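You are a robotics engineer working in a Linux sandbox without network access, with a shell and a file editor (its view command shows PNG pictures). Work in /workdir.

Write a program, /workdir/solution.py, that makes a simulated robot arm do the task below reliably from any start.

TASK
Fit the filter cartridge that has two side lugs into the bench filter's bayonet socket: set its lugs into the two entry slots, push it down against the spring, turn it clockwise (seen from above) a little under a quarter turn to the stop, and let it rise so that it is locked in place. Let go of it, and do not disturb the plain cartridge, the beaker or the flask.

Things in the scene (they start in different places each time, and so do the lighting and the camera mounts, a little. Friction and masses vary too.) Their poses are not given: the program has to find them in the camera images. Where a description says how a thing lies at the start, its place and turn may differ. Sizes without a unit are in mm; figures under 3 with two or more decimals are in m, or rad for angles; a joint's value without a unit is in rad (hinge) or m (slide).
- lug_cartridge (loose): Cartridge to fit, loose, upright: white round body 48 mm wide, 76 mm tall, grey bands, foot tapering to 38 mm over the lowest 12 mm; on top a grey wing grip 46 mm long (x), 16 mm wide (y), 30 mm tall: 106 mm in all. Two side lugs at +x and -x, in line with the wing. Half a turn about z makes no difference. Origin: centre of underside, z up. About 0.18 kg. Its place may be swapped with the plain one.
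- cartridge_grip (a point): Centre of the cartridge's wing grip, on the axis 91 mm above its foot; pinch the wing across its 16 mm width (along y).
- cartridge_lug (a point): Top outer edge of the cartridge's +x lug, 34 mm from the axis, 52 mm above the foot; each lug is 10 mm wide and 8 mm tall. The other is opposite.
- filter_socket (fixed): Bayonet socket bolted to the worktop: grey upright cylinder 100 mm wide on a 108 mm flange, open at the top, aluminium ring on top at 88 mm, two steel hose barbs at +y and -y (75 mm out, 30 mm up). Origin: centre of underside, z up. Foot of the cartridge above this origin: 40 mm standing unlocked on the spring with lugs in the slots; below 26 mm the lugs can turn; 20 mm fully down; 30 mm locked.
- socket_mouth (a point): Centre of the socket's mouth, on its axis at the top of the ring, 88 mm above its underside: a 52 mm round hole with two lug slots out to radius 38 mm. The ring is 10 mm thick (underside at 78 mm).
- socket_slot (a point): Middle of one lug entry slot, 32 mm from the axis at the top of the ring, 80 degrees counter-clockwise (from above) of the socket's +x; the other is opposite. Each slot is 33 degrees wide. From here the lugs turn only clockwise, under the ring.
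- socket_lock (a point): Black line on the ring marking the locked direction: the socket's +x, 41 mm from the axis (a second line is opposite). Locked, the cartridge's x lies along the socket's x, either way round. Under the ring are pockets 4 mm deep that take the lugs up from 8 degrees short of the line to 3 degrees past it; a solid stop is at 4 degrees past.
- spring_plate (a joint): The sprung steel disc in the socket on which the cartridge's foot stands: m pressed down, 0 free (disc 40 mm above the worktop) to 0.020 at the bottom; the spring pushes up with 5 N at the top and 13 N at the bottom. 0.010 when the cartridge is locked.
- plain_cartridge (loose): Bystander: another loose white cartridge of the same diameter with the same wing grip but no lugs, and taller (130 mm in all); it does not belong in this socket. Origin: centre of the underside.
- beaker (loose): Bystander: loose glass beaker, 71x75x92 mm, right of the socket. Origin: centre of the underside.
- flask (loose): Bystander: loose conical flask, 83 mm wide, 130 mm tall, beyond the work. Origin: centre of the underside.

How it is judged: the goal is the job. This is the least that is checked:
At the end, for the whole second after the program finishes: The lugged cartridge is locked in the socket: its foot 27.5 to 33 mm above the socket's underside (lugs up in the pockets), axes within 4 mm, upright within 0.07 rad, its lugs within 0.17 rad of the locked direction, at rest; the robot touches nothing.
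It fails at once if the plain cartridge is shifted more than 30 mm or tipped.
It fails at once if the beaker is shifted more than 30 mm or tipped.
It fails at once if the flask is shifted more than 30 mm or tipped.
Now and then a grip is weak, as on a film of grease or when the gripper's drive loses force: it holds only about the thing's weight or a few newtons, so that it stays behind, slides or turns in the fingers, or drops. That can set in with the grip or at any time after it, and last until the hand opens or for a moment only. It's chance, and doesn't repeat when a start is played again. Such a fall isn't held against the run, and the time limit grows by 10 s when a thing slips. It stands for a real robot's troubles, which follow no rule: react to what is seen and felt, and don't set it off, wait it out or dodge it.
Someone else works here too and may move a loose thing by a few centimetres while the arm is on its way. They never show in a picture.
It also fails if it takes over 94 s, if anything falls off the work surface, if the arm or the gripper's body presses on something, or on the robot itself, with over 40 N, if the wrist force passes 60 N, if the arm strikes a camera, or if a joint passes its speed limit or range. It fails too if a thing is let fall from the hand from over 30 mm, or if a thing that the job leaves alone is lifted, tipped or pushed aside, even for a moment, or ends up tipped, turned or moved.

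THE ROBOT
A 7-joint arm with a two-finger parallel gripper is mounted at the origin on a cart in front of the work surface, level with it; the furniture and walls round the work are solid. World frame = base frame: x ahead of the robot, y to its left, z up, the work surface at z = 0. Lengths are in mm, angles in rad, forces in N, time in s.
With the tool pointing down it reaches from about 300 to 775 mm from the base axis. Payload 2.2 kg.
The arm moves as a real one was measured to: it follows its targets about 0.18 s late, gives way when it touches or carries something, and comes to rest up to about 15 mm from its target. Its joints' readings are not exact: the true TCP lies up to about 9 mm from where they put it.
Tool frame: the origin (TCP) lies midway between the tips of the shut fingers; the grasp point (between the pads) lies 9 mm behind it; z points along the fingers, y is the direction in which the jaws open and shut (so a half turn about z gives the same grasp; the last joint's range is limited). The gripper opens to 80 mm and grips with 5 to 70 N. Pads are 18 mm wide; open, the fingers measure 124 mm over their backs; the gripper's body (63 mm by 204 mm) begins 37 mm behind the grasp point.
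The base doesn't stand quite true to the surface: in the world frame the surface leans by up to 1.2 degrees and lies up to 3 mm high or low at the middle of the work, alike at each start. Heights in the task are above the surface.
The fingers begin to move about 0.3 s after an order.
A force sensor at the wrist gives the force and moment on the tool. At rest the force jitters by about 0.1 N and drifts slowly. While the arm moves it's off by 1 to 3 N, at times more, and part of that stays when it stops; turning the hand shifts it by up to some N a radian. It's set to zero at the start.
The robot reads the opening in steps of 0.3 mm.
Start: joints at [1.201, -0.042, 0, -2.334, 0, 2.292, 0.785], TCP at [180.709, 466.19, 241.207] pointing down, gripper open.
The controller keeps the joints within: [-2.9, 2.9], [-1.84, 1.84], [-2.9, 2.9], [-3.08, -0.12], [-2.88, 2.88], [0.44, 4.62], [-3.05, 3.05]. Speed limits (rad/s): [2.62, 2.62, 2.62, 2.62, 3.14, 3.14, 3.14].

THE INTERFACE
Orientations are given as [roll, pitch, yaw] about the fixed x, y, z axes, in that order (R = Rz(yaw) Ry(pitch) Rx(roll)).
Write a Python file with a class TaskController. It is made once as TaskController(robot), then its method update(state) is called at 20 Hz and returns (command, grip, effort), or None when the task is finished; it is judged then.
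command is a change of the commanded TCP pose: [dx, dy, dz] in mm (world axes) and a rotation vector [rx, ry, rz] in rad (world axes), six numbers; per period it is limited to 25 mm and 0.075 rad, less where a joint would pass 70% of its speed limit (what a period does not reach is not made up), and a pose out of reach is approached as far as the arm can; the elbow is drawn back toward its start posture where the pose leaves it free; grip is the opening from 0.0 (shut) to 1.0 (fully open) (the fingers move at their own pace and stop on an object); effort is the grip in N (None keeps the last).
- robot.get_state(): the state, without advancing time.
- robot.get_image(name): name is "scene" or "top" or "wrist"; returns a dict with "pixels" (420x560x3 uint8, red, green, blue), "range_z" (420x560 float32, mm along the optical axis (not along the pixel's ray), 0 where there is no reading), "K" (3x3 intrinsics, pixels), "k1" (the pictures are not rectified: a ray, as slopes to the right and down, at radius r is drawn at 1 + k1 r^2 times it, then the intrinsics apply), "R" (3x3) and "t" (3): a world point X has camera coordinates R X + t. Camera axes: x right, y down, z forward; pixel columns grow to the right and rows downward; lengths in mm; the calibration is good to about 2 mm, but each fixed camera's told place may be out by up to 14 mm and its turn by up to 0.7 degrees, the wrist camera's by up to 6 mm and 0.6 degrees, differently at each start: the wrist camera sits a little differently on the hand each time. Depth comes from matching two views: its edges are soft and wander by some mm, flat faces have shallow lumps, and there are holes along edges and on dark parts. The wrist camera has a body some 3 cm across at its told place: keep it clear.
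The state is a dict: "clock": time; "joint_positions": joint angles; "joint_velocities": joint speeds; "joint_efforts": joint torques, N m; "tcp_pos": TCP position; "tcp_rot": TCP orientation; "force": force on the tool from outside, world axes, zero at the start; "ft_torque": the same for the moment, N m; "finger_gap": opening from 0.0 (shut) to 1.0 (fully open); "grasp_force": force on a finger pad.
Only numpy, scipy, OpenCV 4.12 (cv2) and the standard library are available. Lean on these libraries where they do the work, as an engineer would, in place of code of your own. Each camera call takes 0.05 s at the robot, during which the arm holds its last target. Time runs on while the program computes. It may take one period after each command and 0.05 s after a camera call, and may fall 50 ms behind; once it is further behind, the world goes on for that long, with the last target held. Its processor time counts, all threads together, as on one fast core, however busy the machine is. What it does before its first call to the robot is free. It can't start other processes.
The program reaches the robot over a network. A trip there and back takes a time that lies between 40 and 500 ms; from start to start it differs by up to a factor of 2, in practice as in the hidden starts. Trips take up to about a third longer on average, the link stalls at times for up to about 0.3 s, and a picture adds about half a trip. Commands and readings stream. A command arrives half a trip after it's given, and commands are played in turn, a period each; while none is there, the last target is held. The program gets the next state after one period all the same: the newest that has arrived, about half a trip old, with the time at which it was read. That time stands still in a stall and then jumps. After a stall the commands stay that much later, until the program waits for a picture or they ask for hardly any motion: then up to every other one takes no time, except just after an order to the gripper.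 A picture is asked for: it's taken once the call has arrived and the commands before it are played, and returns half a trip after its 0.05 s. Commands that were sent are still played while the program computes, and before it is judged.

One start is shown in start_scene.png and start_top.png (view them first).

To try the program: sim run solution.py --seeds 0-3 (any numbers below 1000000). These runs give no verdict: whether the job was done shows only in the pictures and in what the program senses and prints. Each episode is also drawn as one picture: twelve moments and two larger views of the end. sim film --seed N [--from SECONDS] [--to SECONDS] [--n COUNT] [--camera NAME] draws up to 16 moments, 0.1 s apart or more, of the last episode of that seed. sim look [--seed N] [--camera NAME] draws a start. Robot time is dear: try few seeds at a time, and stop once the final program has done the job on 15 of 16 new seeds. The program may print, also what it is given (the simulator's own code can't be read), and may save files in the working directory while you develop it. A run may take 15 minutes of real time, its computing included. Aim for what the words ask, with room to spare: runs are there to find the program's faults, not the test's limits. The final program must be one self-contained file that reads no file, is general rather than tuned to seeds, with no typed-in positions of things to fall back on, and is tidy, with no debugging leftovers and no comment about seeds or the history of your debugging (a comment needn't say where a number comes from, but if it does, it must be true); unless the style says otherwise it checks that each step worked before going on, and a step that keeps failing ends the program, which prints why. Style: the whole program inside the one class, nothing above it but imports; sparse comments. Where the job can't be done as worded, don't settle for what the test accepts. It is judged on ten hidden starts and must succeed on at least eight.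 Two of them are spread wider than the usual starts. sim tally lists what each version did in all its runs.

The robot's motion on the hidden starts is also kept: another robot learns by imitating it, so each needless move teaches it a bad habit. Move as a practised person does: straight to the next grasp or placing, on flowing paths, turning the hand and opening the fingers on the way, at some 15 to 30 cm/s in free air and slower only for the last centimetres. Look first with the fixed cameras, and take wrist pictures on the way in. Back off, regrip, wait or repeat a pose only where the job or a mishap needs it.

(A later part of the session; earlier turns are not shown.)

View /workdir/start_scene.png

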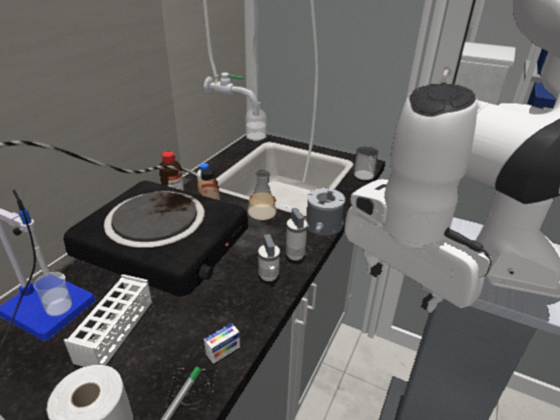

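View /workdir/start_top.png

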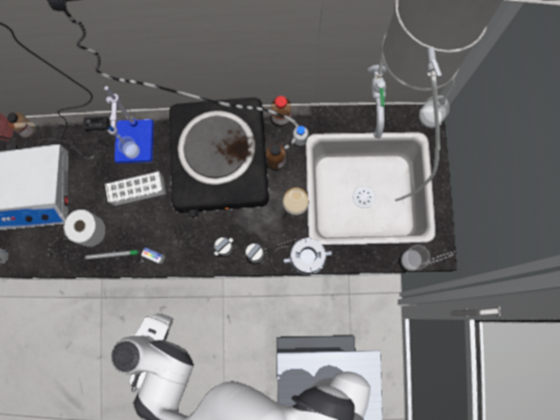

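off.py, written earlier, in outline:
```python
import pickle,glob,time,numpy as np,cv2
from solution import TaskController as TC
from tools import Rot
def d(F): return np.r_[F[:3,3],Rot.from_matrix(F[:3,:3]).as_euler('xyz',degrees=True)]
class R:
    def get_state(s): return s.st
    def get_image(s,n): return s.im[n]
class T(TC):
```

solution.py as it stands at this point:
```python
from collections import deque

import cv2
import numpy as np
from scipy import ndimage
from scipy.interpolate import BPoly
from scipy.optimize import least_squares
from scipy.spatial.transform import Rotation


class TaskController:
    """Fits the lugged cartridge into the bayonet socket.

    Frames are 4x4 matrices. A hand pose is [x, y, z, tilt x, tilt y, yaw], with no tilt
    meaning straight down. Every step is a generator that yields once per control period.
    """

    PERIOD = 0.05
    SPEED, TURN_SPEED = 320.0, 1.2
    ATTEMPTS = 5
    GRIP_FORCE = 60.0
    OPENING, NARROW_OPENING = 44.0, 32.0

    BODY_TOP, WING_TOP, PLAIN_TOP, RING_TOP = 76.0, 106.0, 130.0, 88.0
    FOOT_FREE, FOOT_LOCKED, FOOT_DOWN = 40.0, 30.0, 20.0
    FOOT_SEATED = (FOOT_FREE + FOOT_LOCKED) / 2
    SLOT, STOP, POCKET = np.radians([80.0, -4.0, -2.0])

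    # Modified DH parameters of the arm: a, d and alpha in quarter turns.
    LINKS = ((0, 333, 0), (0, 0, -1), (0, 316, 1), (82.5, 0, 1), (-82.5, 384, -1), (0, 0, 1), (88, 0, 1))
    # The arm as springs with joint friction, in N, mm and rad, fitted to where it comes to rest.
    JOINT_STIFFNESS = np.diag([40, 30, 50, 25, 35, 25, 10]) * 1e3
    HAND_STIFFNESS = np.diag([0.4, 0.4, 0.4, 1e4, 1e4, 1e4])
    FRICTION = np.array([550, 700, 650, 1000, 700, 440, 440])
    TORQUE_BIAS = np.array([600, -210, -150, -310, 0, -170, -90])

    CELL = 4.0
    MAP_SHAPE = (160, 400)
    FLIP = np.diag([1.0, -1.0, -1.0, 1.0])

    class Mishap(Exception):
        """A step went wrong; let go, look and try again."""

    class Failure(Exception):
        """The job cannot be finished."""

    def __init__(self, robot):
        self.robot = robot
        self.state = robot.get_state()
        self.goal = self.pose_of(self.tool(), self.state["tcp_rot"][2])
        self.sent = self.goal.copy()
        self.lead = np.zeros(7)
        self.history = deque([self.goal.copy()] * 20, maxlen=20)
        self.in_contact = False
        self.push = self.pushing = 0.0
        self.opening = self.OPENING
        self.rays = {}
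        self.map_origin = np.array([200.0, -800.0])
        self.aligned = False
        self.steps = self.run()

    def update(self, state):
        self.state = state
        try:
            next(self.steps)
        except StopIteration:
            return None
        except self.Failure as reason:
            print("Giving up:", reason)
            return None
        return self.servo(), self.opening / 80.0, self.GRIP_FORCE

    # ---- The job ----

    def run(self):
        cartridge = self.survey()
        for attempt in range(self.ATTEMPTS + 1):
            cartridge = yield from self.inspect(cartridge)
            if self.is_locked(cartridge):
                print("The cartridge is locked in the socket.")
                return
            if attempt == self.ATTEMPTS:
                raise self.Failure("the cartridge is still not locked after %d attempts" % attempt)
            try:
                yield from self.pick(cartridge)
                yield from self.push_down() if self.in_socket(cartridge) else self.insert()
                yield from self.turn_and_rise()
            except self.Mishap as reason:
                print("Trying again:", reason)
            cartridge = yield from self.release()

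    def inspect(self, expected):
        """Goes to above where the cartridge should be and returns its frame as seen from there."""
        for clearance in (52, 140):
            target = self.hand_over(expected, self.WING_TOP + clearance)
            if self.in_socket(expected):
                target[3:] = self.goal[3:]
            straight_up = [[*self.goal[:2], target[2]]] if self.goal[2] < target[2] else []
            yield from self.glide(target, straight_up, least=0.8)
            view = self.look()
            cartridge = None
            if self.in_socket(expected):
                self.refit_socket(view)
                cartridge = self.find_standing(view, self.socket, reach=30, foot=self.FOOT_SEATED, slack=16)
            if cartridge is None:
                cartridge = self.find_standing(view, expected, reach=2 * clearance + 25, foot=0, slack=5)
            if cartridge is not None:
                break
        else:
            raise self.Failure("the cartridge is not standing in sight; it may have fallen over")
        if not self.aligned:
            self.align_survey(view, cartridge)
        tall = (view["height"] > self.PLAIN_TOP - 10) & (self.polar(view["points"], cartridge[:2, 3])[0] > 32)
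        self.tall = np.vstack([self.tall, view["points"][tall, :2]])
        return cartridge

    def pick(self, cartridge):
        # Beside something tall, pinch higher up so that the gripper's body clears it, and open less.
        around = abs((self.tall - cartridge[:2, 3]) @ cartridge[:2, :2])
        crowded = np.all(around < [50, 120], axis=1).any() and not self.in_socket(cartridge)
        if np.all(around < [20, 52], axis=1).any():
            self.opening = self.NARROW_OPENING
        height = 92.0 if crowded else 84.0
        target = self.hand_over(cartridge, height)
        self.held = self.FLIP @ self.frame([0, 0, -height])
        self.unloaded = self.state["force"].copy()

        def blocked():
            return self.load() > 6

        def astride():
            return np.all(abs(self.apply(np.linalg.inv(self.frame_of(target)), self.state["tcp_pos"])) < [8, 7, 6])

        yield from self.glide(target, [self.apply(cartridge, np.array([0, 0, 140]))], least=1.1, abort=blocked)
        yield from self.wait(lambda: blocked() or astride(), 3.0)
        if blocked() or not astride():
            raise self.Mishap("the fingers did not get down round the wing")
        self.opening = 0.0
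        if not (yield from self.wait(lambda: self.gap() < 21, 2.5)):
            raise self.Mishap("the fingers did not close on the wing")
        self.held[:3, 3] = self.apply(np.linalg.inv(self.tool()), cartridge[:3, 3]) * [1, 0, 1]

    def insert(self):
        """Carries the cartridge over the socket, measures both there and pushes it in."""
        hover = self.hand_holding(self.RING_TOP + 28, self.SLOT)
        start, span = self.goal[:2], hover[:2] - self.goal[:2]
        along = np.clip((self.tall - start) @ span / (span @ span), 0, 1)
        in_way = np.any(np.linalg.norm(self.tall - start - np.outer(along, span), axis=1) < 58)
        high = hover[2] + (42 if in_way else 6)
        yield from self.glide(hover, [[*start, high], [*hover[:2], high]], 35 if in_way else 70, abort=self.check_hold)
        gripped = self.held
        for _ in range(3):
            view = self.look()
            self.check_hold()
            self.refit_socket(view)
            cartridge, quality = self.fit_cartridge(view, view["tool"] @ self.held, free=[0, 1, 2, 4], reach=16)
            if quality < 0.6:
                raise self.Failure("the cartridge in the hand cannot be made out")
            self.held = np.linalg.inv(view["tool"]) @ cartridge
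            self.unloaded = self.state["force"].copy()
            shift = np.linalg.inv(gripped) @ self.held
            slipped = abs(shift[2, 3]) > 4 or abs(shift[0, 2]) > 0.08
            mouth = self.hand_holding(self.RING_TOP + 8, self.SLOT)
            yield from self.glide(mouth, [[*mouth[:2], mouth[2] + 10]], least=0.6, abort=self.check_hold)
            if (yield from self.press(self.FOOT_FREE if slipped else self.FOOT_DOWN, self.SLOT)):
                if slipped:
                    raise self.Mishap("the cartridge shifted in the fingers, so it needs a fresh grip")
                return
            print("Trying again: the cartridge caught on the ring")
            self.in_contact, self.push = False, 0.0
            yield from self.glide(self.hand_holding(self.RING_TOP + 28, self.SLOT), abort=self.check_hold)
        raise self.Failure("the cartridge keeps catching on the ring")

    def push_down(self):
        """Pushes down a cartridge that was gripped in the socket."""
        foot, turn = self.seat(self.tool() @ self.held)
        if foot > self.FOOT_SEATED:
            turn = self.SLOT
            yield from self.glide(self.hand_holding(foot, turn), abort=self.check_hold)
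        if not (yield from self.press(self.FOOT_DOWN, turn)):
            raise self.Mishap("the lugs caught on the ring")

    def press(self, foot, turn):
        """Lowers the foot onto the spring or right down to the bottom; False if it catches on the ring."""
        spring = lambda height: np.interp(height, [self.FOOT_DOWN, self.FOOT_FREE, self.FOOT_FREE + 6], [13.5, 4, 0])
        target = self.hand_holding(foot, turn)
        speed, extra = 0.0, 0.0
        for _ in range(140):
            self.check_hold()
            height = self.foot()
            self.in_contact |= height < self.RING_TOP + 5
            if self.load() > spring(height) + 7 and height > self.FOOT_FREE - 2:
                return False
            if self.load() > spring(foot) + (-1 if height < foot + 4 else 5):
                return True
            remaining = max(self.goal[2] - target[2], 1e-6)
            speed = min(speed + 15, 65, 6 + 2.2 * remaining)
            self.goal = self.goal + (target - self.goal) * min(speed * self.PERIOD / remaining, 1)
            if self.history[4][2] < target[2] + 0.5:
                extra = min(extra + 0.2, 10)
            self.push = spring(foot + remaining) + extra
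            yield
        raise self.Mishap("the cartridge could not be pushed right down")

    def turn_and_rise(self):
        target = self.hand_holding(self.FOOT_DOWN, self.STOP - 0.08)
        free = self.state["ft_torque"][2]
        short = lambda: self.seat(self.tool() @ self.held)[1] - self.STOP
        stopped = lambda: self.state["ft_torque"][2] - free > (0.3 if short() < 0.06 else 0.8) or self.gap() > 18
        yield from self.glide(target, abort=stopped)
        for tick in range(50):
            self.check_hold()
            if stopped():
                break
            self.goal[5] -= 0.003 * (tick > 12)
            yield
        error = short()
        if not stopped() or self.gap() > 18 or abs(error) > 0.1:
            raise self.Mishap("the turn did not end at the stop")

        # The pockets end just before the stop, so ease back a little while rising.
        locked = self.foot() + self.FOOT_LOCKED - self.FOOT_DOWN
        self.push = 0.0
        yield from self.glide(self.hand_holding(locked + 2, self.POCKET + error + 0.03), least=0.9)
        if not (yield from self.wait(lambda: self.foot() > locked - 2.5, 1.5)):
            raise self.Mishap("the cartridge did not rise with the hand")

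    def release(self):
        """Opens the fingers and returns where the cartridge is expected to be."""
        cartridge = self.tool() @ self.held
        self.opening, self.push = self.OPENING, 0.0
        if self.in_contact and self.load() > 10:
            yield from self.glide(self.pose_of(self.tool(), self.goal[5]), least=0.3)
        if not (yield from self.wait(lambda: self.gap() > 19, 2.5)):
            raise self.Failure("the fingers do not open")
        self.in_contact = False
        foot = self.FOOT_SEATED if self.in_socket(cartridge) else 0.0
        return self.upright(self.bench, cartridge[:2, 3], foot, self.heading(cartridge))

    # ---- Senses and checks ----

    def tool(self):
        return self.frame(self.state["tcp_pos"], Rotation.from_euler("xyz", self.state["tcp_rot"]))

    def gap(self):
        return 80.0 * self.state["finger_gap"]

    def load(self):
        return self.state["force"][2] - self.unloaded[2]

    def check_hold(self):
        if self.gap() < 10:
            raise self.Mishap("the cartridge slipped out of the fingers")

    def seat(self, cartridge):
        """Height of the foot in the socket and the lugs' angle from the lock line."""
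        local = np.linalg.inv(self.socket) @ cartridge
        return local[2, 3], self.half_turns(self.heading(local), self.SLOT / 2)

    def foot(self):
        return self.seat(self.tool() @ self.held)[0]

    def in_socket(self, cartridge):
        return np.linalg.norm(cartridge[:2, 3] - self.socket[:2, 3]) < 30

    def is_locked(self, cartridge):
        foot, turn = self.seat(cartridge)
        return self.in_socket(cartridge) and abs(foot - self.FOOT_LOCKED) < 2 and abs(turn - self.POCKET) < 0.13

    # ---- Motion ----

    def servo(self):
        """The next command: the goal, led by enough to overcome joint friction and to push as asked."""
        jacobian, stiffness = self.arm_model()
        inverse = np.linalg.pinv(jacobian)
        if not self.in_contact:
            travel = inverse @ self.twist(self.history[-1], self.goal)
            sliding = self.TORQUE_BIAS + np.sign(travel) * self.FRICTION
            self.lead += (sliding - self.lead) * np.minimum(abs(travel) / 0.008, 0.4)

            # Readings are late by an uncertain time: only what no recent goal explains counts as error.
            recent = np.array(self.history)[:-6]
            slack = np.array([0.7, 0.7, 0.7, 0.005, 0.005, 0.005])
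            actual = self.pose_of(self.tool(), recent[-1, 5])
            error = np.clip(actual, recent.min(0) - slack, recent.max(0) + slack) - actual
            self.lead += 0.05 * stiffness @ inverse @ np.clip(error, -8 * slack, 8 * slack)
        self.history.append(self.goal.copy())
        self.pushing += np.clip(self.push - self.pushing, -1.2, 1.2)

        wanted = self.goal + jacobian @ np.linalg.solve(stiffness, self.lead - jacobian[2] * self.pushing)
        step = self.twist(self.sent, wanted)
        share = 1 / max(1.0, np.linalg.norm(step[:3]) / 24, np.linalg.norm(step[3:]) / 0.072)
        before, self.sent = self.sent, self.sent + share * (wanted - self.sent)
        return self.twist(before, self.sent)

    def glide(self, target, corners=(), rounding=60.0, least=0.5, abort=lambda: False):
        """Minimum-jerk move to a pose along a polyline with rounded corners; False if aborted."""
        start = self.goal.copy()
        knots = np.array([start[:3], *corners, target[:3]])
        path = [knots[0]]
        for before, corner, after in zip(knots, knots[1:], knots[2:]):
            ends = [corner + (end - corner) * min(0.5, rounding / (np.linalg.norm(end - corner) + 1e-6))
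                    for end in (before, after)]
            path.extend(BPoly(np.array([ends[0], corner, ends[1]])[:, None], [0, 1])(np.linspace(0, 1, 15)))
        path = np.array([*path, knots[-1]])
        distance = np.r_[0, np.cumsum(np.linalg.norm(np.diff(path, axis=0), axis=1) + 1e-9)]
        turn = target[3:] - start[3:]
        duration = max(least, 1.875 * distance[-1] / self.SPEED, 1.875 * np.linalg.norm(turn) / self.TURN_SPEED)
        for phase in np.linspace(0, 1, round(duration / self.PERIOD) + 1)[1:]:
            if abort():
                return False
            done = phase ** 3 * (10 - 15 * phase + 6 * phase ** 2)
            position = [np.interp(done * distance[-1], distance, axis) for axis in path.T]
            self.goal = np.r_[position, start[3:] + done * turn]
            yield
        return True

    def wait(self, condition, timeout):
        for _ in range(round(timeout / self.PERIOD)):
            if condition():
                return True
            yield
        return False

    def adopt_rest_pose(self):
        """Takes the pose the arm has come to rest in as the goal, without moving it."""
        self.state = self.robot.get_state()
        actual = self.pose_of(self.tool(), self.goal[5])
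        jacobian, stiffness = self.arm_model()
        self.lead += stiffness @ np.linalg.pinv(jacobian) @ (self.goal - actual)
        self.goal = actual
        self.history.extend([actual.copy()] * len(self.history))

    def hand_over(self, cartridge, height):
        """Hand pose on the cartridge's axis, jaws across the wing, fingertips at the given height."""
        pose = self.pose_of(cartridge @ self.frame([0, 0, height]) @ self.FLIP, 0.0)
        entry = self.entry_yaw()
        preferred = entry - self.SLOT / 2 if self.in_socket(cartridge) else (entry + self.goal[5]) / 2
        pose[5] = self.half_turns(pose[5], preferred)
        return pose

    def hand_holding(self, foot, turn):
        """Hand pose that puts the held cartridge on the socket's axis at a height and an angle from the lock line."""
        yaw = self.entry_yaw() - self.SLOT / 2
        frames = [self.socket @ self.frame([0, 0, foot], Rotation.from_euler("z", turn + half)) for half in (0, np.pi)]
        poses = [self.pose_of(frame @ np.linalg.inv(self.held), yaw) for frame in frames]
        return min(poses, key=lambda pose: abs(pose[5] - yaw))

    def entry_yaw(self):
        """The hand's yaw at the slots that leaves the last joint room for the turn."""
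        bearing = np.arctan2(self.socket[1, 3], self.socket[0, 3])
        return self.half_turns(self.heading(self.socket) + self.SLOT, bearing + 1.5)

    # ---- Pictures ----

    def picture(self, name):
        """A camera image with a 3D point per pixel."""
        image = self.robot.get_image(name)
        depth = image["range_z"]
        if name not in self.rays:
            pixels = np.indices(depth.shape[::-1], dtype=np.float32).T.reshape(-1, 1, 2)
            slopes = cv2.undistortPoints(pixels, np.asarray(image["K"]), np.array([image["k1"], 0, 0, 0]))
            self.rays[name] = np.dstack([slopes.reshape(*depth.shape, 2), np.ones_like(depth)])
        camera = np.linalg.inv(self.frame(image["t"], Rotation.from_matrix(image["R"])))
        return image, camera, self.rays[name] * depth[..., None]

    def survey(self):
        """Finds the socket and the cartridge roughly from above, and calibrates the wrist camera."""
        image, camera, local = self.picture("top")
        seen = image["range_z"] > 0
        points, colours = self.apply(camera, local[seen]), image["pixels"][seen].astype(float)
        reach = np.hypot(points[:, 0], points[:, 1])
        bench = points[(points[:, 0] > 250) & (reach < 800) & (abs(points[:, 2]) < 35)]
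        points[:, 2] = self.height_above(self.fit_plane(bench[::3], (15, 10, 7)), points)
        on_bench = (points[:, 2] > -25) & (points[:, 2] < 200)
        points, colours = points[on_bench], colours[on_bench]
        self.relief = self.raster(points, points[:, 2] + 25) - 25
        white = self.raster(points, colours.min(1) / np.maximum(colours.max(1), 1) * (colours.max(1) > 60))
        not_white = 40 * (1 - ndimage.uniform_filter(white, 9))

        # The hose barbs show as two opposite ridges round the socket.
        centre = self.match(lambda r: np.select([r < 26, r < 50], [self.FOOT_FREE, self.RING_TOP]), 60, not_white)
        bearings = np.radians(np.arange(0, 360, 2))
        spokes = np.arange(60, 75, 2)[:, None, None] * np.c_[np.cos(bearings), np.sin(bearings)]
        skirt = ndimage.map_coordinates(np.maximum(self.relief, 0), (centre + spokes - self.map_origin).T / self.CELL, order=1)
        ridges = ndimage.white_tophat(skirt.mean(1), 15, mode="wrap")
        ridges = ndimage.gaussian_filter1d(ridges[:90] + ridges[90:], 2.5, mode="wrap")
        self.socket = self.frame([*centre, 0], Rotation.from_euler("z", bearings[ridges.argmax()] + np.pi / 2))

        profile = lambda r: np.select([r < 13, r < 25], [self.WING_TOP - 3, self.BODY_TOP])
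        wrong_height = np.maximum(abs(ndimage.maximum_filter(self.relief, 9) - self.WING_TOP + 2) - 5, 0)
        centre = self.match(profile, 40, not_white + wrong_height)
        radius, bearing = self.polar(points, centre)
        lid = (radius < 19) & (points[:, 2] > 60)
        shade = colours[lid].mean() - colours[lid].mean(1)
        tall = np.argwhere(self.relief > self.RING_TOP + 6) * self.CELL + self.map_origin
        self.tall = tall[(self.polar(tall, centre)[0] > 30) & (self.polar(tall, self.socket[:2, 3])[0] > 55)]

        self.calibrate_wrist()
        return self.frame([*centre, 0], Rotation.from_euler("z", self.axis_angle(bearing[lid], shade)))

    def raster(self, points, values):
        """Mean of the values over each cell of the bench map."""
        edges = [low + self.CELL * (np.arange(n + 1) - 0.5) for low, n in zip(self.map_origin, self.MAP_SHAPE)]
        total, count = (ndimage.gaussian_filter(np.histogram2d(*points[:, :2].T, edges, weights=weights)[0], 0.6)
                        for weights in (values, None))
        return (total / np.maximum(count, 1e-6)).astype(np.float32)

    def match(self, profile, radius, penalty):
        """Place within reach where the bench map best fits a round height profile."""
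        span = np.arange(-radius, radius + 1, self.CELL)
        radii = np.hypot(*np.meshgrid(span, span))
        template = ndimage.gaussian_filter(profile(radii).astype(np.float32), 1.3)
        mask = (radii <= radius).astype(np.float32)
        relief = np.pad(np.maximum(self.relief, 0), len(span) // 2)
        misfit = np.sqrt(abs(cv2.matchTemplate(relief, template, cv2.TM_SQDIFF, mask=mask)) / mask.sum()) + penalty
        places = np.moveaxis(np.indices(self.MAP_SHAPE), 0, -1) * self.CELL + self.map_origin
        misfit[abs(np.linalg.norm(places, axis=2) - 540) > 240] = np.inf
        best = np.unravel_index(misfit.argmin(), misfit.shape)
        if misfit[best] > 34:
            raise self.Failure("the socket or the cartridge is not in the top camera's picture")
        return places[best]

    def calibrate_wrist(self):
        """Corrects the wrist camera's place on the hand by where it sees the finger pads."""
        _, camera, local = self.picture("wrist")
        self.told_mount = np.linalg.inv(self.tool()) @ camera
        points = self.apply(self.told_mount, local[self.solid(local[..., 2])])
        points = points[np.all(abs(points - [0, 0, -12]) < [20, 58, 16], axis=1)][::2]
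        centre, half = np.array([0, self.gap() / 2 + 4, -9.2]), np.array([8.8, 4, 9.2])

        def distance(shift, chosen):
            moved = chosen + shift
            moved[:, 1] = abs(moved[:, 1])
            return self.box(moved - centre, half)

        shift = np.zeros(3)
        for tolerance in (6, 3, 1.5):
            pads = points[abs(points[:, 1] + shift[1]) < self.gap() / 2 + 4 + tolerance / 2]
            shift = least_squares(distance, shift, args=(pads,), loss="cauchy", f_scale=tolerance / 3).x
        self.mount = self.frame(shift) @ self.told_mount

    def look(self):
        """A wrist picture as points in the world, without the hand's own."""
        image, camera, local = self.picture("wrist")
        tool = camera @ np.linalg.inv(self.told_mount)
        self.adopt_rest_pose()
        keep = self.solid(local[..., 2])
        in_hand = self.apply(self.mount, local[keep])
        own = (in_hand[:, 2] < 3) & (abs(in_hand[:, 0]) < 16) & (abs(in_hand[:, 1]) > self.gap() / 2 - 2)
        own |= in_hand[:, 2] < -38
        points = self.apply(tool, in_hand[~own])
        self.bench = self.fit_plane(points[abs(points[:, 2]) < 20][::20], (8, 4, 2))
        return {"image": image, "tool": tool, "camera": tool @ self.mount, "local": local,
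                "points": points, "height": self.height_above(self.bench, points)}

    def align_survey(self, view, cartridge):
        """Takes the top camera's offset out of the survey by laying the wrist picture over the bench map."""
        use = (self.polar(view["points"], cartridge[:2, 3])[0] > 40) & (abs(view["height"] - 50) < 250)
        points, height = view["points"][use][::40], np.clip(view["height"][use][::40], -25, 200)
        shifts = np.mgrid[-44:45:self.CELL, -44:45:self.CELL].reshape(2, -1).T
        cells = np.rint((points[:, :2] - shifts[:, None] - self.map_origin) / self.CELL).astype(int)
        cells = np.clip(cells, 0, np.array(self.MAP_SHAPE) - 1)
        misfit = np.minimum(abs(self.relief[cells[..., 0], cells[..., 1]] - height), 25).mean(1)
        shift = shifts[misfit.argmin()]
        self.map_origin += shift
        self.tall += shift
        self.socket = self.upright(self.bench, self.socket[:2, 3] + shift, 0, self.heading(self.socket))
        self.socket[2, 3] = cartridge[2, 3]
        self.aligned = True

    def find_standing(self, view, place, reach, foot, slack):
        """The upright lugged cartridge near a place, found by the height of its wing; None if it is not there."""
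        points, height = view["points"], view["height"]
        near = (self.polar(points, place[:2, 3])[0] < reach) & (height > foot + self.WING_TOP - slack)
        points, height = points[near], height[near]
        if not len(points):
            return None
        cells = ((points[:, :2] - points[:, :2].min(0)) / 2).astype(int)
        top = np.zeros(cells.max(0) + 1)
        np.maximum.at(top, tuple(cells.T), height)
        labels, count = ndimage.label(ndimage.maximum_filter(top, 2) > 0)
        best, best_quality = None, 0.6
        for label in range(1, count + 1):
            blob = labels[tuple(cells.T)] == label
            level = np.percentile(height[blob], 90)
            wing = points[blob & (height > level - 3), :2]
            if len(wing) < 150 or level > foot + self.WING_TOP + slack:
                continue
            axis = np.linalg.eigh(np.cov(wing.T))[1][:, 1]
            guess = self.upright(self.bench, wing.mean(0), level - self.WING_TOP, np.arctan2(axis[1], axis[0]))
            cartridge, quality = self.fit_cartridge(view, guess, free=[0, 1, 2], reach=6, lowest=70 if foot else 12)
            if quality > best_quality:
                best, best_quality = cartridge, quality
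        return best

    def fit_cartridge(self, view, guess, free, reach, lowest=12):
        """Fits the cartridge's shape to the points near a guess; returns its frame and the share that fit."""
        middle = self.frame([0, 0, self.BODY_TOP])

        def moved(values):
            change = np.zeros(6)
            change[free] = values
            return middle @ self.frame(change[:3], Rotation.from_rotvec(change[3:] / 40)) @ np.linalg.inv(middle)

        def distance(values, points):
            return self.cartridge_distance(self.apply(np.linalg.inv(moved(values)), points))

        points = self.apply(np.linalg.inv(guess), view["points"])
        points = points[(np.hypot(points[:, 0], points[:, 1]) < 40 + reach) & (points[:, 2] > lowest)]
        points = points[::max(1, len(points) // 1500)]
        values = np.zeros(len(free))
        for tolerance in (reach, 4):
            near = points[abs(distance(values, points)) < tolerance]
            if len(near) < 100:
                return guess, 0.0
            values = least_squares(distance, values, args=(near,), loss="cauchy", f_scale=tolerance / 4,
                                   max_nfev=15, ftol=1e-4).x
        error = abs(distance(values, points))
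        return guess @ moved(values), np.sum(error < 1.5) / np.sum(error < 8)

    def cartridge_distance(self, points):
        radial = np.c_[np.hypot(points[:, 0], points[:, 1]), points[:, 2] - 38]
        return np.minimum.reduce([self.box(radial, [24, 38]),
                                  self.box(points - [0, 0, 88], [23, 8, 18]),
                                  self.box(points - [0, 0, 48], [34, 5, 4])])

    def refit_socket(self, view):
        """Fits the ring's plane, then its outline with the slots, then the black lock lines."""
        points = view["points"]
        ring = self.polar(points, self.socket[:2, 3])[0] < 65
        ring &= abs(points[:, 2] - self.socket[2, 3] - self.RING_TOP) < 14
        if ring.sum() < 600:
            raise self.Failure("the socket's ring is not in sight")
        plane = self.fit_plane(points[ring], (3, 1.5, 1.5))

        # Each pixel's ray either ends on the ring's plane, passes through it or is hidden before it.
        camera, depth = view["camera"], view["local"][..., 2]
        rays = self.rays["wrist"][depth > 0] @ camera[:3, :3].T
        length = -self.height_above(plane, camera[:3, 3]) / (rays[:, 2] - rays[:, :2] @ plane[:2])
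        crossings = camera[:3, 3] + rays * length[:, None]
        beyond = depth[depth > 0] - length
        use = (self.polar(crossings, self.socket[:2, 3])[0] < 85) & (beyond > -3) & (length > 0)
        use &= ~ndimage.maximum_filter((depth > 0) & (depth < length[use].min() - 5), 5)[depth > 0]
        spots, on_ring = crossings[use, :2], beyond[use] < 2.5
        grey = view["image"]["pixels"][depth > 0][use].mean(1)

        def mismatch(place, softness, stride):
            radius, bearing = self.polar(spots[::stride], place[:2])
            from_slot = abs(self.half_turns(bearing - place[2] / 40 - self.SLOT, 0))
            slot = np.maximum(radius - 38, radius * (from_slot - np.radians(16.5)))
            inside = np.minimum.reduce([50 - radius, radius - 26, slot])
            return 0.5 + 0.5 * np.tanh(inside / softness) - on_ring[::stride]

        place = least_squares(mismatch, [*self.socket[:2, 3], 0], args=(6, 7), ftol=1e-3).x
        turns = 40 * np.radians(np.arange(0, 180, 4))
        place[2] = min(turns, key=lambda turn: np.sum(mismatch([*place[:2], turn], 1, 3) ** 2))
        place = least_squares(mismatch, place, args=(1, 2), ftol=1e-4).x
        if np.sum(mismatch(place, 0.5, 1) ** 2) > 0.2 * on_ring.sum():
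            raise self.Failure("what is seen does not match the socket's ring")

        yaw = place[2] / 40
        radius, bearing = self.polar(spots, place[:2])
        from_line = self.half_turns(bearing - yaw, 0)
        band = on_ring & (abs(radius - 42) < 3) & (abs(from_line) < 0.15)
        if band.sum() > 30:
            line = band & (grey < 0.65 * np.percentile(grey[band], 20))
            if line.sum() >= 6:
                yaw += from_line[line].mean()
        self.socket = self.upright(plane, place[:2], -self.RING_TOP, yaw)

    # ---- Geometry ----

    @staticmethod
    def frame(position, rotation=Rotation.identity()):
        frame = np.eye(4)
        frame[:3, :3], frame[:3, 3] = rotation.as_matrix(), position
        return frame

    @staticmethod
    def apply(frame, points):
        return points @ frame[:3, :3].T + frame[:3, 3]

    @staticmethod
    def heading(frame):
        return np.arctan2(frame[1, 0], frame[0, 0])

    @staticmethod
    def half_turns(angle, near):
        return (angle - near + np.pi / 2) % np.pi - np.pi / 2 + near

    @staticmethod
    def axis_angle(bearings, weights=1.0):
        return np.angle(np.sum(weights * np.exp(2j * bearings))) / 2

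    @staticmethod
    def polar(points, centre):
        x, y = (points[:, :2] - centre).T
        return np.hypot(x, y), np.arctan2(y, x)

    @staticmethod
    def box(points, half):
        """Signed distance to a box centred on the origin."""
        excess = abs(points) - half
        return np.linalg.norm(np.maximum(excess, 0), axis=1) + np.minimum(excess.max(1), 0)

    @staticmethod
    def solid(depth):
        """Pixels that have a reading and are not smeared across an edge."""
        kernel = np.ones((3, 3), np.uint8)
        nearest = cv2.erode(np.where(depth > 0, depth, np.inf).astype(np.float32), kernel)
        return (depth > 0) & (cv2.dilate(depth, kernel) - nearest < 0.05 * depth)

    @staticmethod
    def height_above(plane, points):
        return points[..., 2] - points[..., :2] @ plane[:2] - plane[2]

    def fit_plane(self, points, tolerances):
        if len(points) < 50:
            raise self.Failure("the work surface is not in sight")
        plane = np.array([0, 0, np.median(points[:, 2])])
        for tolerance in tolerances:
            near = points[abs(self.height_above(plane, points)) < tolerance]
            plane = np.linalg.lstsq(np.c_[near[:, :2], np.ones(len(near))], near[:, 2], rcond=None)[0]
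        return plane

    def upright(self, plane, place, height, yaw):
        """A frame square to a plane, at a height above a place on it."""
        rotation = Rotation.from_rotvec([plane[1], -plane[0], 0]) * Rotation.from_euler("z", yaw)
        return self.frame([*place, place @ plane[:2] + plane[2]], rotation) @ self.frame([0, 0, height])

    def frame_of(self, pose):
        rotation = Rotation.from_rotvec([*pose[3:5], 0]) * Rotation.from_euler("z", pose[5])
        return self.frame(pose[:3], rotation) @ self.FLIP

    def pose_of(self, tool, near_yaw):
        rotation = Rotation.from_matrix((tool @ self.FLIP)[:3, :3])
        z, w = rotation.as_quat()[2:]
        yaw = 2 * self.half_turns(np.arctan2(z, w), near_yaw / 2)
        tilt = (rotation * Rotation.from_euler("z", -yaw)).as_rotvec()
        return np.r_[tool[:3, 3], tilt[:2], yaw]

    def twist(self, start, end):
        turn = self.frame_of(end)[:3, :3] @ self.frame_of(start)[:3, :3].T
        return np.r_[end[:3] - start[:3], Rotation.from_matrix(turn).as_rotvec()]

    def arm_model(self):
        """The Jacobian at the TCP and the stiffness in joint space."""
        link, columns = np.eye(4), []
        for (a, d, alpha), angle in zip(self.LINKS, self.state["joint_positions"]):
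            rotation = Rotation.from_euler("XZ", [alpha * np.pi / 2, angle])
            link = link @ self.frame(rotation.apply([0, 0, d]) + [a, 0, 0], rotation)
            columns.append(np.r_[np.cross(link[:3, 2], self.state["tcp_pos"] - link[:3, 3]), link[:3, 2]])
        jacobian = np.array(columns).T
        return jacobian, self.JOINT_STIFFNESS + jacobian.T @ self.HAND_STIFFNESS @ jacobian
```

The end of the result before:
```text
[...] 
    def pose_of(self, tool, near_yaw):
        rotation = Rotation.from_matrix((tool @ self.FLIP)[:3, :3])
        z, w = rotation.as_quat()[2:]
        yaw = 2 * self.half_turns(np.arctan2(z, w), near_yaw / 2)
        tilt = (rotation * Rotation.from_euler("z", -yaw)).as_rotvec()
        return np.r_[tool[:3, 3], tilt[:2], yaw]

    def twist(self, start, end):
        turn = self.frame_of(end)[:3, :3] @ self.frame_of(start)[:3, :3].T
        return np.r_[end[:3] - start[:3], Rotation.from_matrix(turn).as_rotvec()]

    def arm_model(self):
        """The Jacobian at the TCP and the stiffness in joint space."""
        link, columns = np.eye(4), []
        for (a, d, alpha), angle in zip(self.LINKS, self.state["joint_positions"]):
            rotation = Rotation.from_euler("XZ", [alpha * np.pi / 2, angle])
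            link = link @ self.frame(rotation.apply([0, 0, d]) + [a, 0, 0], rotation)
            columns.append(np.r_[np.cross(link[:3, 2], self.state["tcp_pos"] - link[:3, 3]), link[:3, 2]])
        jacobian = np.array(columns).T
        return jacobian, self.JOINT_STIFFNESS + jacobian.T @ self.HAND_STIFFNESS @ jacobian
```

```bash
cd /workdir; python3 - <<'E'
exec(open('ed.py').read())
rep("# The arm as springs with joint friction, in N, mm and rad, fitted to where it comes to rest.","# The arm modelled as springs with joint friction, in N, mm and rad.")
rep('''        skirt = ndimage.map_coordinates(np.maximum(self.relief, 0), (centre + spokes - self.map_origin).T / self.CELL, order=1)
''','''        cells = (centre + spokes - self.map_origin).T / self.CELL
        skirt = ndimage.map_coordinates(np.maximum(self.relief, 0), cells, order=1)
''')
save()
E
cat > off4.py <<'E'
import pickle,glob,numpy as np
from off import R,d
from solution import *
for f in ['r130290','r166827','r134174','r127755','r157242']:
    log,pics=pickle.load(open(f'data/{f}.pkl','rb'));r=R();r.st=log[0]['st'];r.im={'top':pics[0][1],'wrist':pics[1][1]}
    c=TaskController(r);c.survey();_,r.im['wrist'],r.st=pics[3];v=c.look()
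    F,q=c.fit_cartridge(v,v['tool']@c.FLIP@c.frame([0,0,-86]),[0,1,2,4],16);print(f,q)
    for dx,dz,p in ((0,10,0),(0,16,0),(0,21,0),(0,-10,0),(12,0,0),(-12,0,0),(0,0,15),(0,0,-15),(8,15,12),(-8,15,-12),(18,0,-20),(-18,0,20)):
        M=c.frame([0,0,91]);G=F@M@c.frame([dx,0,dz],Rotation.from_euler('y',p,degrees=True))@np.linalg.inv(M)
        H,q=c.fit_cartridge(v,G,[0,1,2,4],16);e=d(np.linalg.inv(F)@H)
        if abs(e).max()>1.2: print('  ',(dx,dz,p),e,round(q,2))
E
python3 off4.py
```

```text
r130290 0.9943074003795066
   (0, 21, 0) [ 2.3  3.6 29.1 -0.  -2.5  0. ] 0.49
   (-8, 15, -12) [ 1.8  2.7 18.5 -0.  -1.7  0. ] 0.48
r166827 0.9975077881619938
   (0, 21, 0) [ 0.8  1.8 24.   0.  -1.1  0. ] 0.51
   (-8, 15, -12) [ 0.6  1.5 22.4 -0.  -1.   0. ] 0.53
r134174 0.9944237918215614
   (0, 21, 0) [ 0.3 -1.5 24.1 -0.  -0.8 -0. ] 0.5
   (-8, 15, -12) [ 0.3 -1.5 23.8 -0.  -0.8 -0. ] 0.51
r127755 0.9954604409857328
   (0, 21, 0) [ 0.6  2.  21.1 -0.  -0.9 -0. ] 0.5
   (-8, 15, -12) [ 0.7  2.  19.   0.  -0.9 -0. ] 0.51
r157242 0.9955041746949261
   (0, 21, 0) [ 2.2  3.8 23.1 -0.  -2.2 -0. ] 0.43
   (-8, 15, -12) [ 0.8  0.8 23.7 -0.  -1.2 -0. ] 0.44
```

```bash
cd /workdir; python3 - <<'E'
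exec(open('ed.py').read())
rep('''            cartridge, quality = self.fit_cartridge(view, view["tool"] @ self.held, free=[0, 1, 2, 4], reach=16)
            if quality < 0.6:
                raise self.Failure("the cartridge in the hand cannot be made out")
            self.held = np.linalg.inv(view["tool"]) @ cartridge
''','''            self.held = self.find_held(view)
''')
rep('''    def fit_cartridge(''','''    def find_held(self, view):
        """The cartridge's frame in the hand: the pads keep it square, but it may slide or swing between them."""
        for slide in (0, 14):
            guess = view["tool"] @ self.held @ self.frame([0, 0, -slide])
            cartridge, quality = self.fit_cartridge(view, guess, free=[0, 1, 2, 4], reach=16)
            if quality > 0.7:
                return np.linalg.inv(view["tool"]) @ cartridge
        raise self.Failure("the cartridge in the hand cannot be made out")

    def fit_cartridge(''')
rep('''"""Fits the cartridge's shape to the points near a guess; returns its frame and the share that fit."""''',
'''"""Fits the cartridge's shape to the points near a guess; returns its frame and the share that fit.

        Only the free ones of x, y, z and the turns about them, numbered 0 to 5, are adjusted.
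        """''')
save()
E
sim run solution.py --seeds 100-107 | cut -c1-220
```

```text
seed 100: ran (19.5 s, 0.42 s of it while the program computed)
  peaks (forces smoothed over 0.04 s; joint_speed as a share of its limit): {'wrist_N': 16.24, 'joint_speed': 0.37}
  printed:
    The cartridge is locked in the socket.
seed 101: ran (20.86 s, 0.43 s of it while the program computed)
  peaks (forces smoothed over 0.04 s; joint_speed as a share of its limit): {'wrist_N': 17.6, 'joint_speed': 0.35}
  printed:
    The cartridge is locked in the socket.
seed 102: ran (24.2 s, 0.42 s of it while the program computed)
  peaks (forces smoothed over 0.04 s; joint_speed as a share of its limit): {'wrist_N': 22.47, 'joint_speed': 0.36}; upsets: ['lug_cartridge was moved 26 mm at 3.3 s']
  printed:
    The cartridge is locked in the socket.
seed 103: ran (24.4 s, 0.42 s of it while the program computed)
  peaks (forces smoothed over 0.04 s; joint_speed as a share of its limit): {'wrist_N': 20.26, 'joint_speed': 0.36}; upsets: ['lug_cartridge was moved 18 mm at 2.7 s']
  printed:
    Trying again: the turn did not end at the stop
    The cartridge is locked in the socket.
seed 104: ran (19.0 s, 0.45 s of it while the program computed)
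  peaks (forces smoothed over 0.04 s; joint_speed as a share of its limit): {'wrist_N': 15.42, 'joint_speed': 0.38}
  printed:
    The cartridge is locked in the socket.
seed 105: ran (22.12 s, 0.48 s of it while the program computed)
  peaks (forces smoothed over 0.04 s; joint_speed as a share of its limit): {'wrist_N': 18.81, 'joint_speed': 0.36}; upsets: ['lug_cartridge was moved 29 mm at 3.0 s']
  printed:
    The cartridge is locked in the socket.
seed 106: ran (22.08 s, 0.38 s of it while the program computed)
  peaks (forces smoothed over 0.04 s; joint_speed as a share of its limit): {'wrist_N': 20.96, 'joint_speed': 0.45}
  printed:
    The cartridge is locked in the socket.
seed 107: ran (20.6 s, 0.42 s of it while the program computed)
  peaks (forces smoothed over 0.04 s; joint_speed as a share of its limit): {'wrist_N': 19.81, 'joint_speed': 0.37}
  printed:
    The cartridge is locked in the socket.
seed 100 drawn, picture: /workdir/pics/film_53_100.png
seed 101 drawn, picture: /workdir/pics/film_53_101.png
seed 102 drawn, picture: /workdir/pics/film_53_102.png
seed 103 drawn, picture: /workdir/pics/film_53_103.png
seed 104 drawn, picture: /workdir/pics/film_53_104.png
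seed 105 drawn, picture: /workdir/pics/film_53_105.png
seed 106 drawn, picture: /workdir/pics/film_53_106.png
seed 107 drawn, picture: /workdir/pics/film_53_107.png
8 run
```

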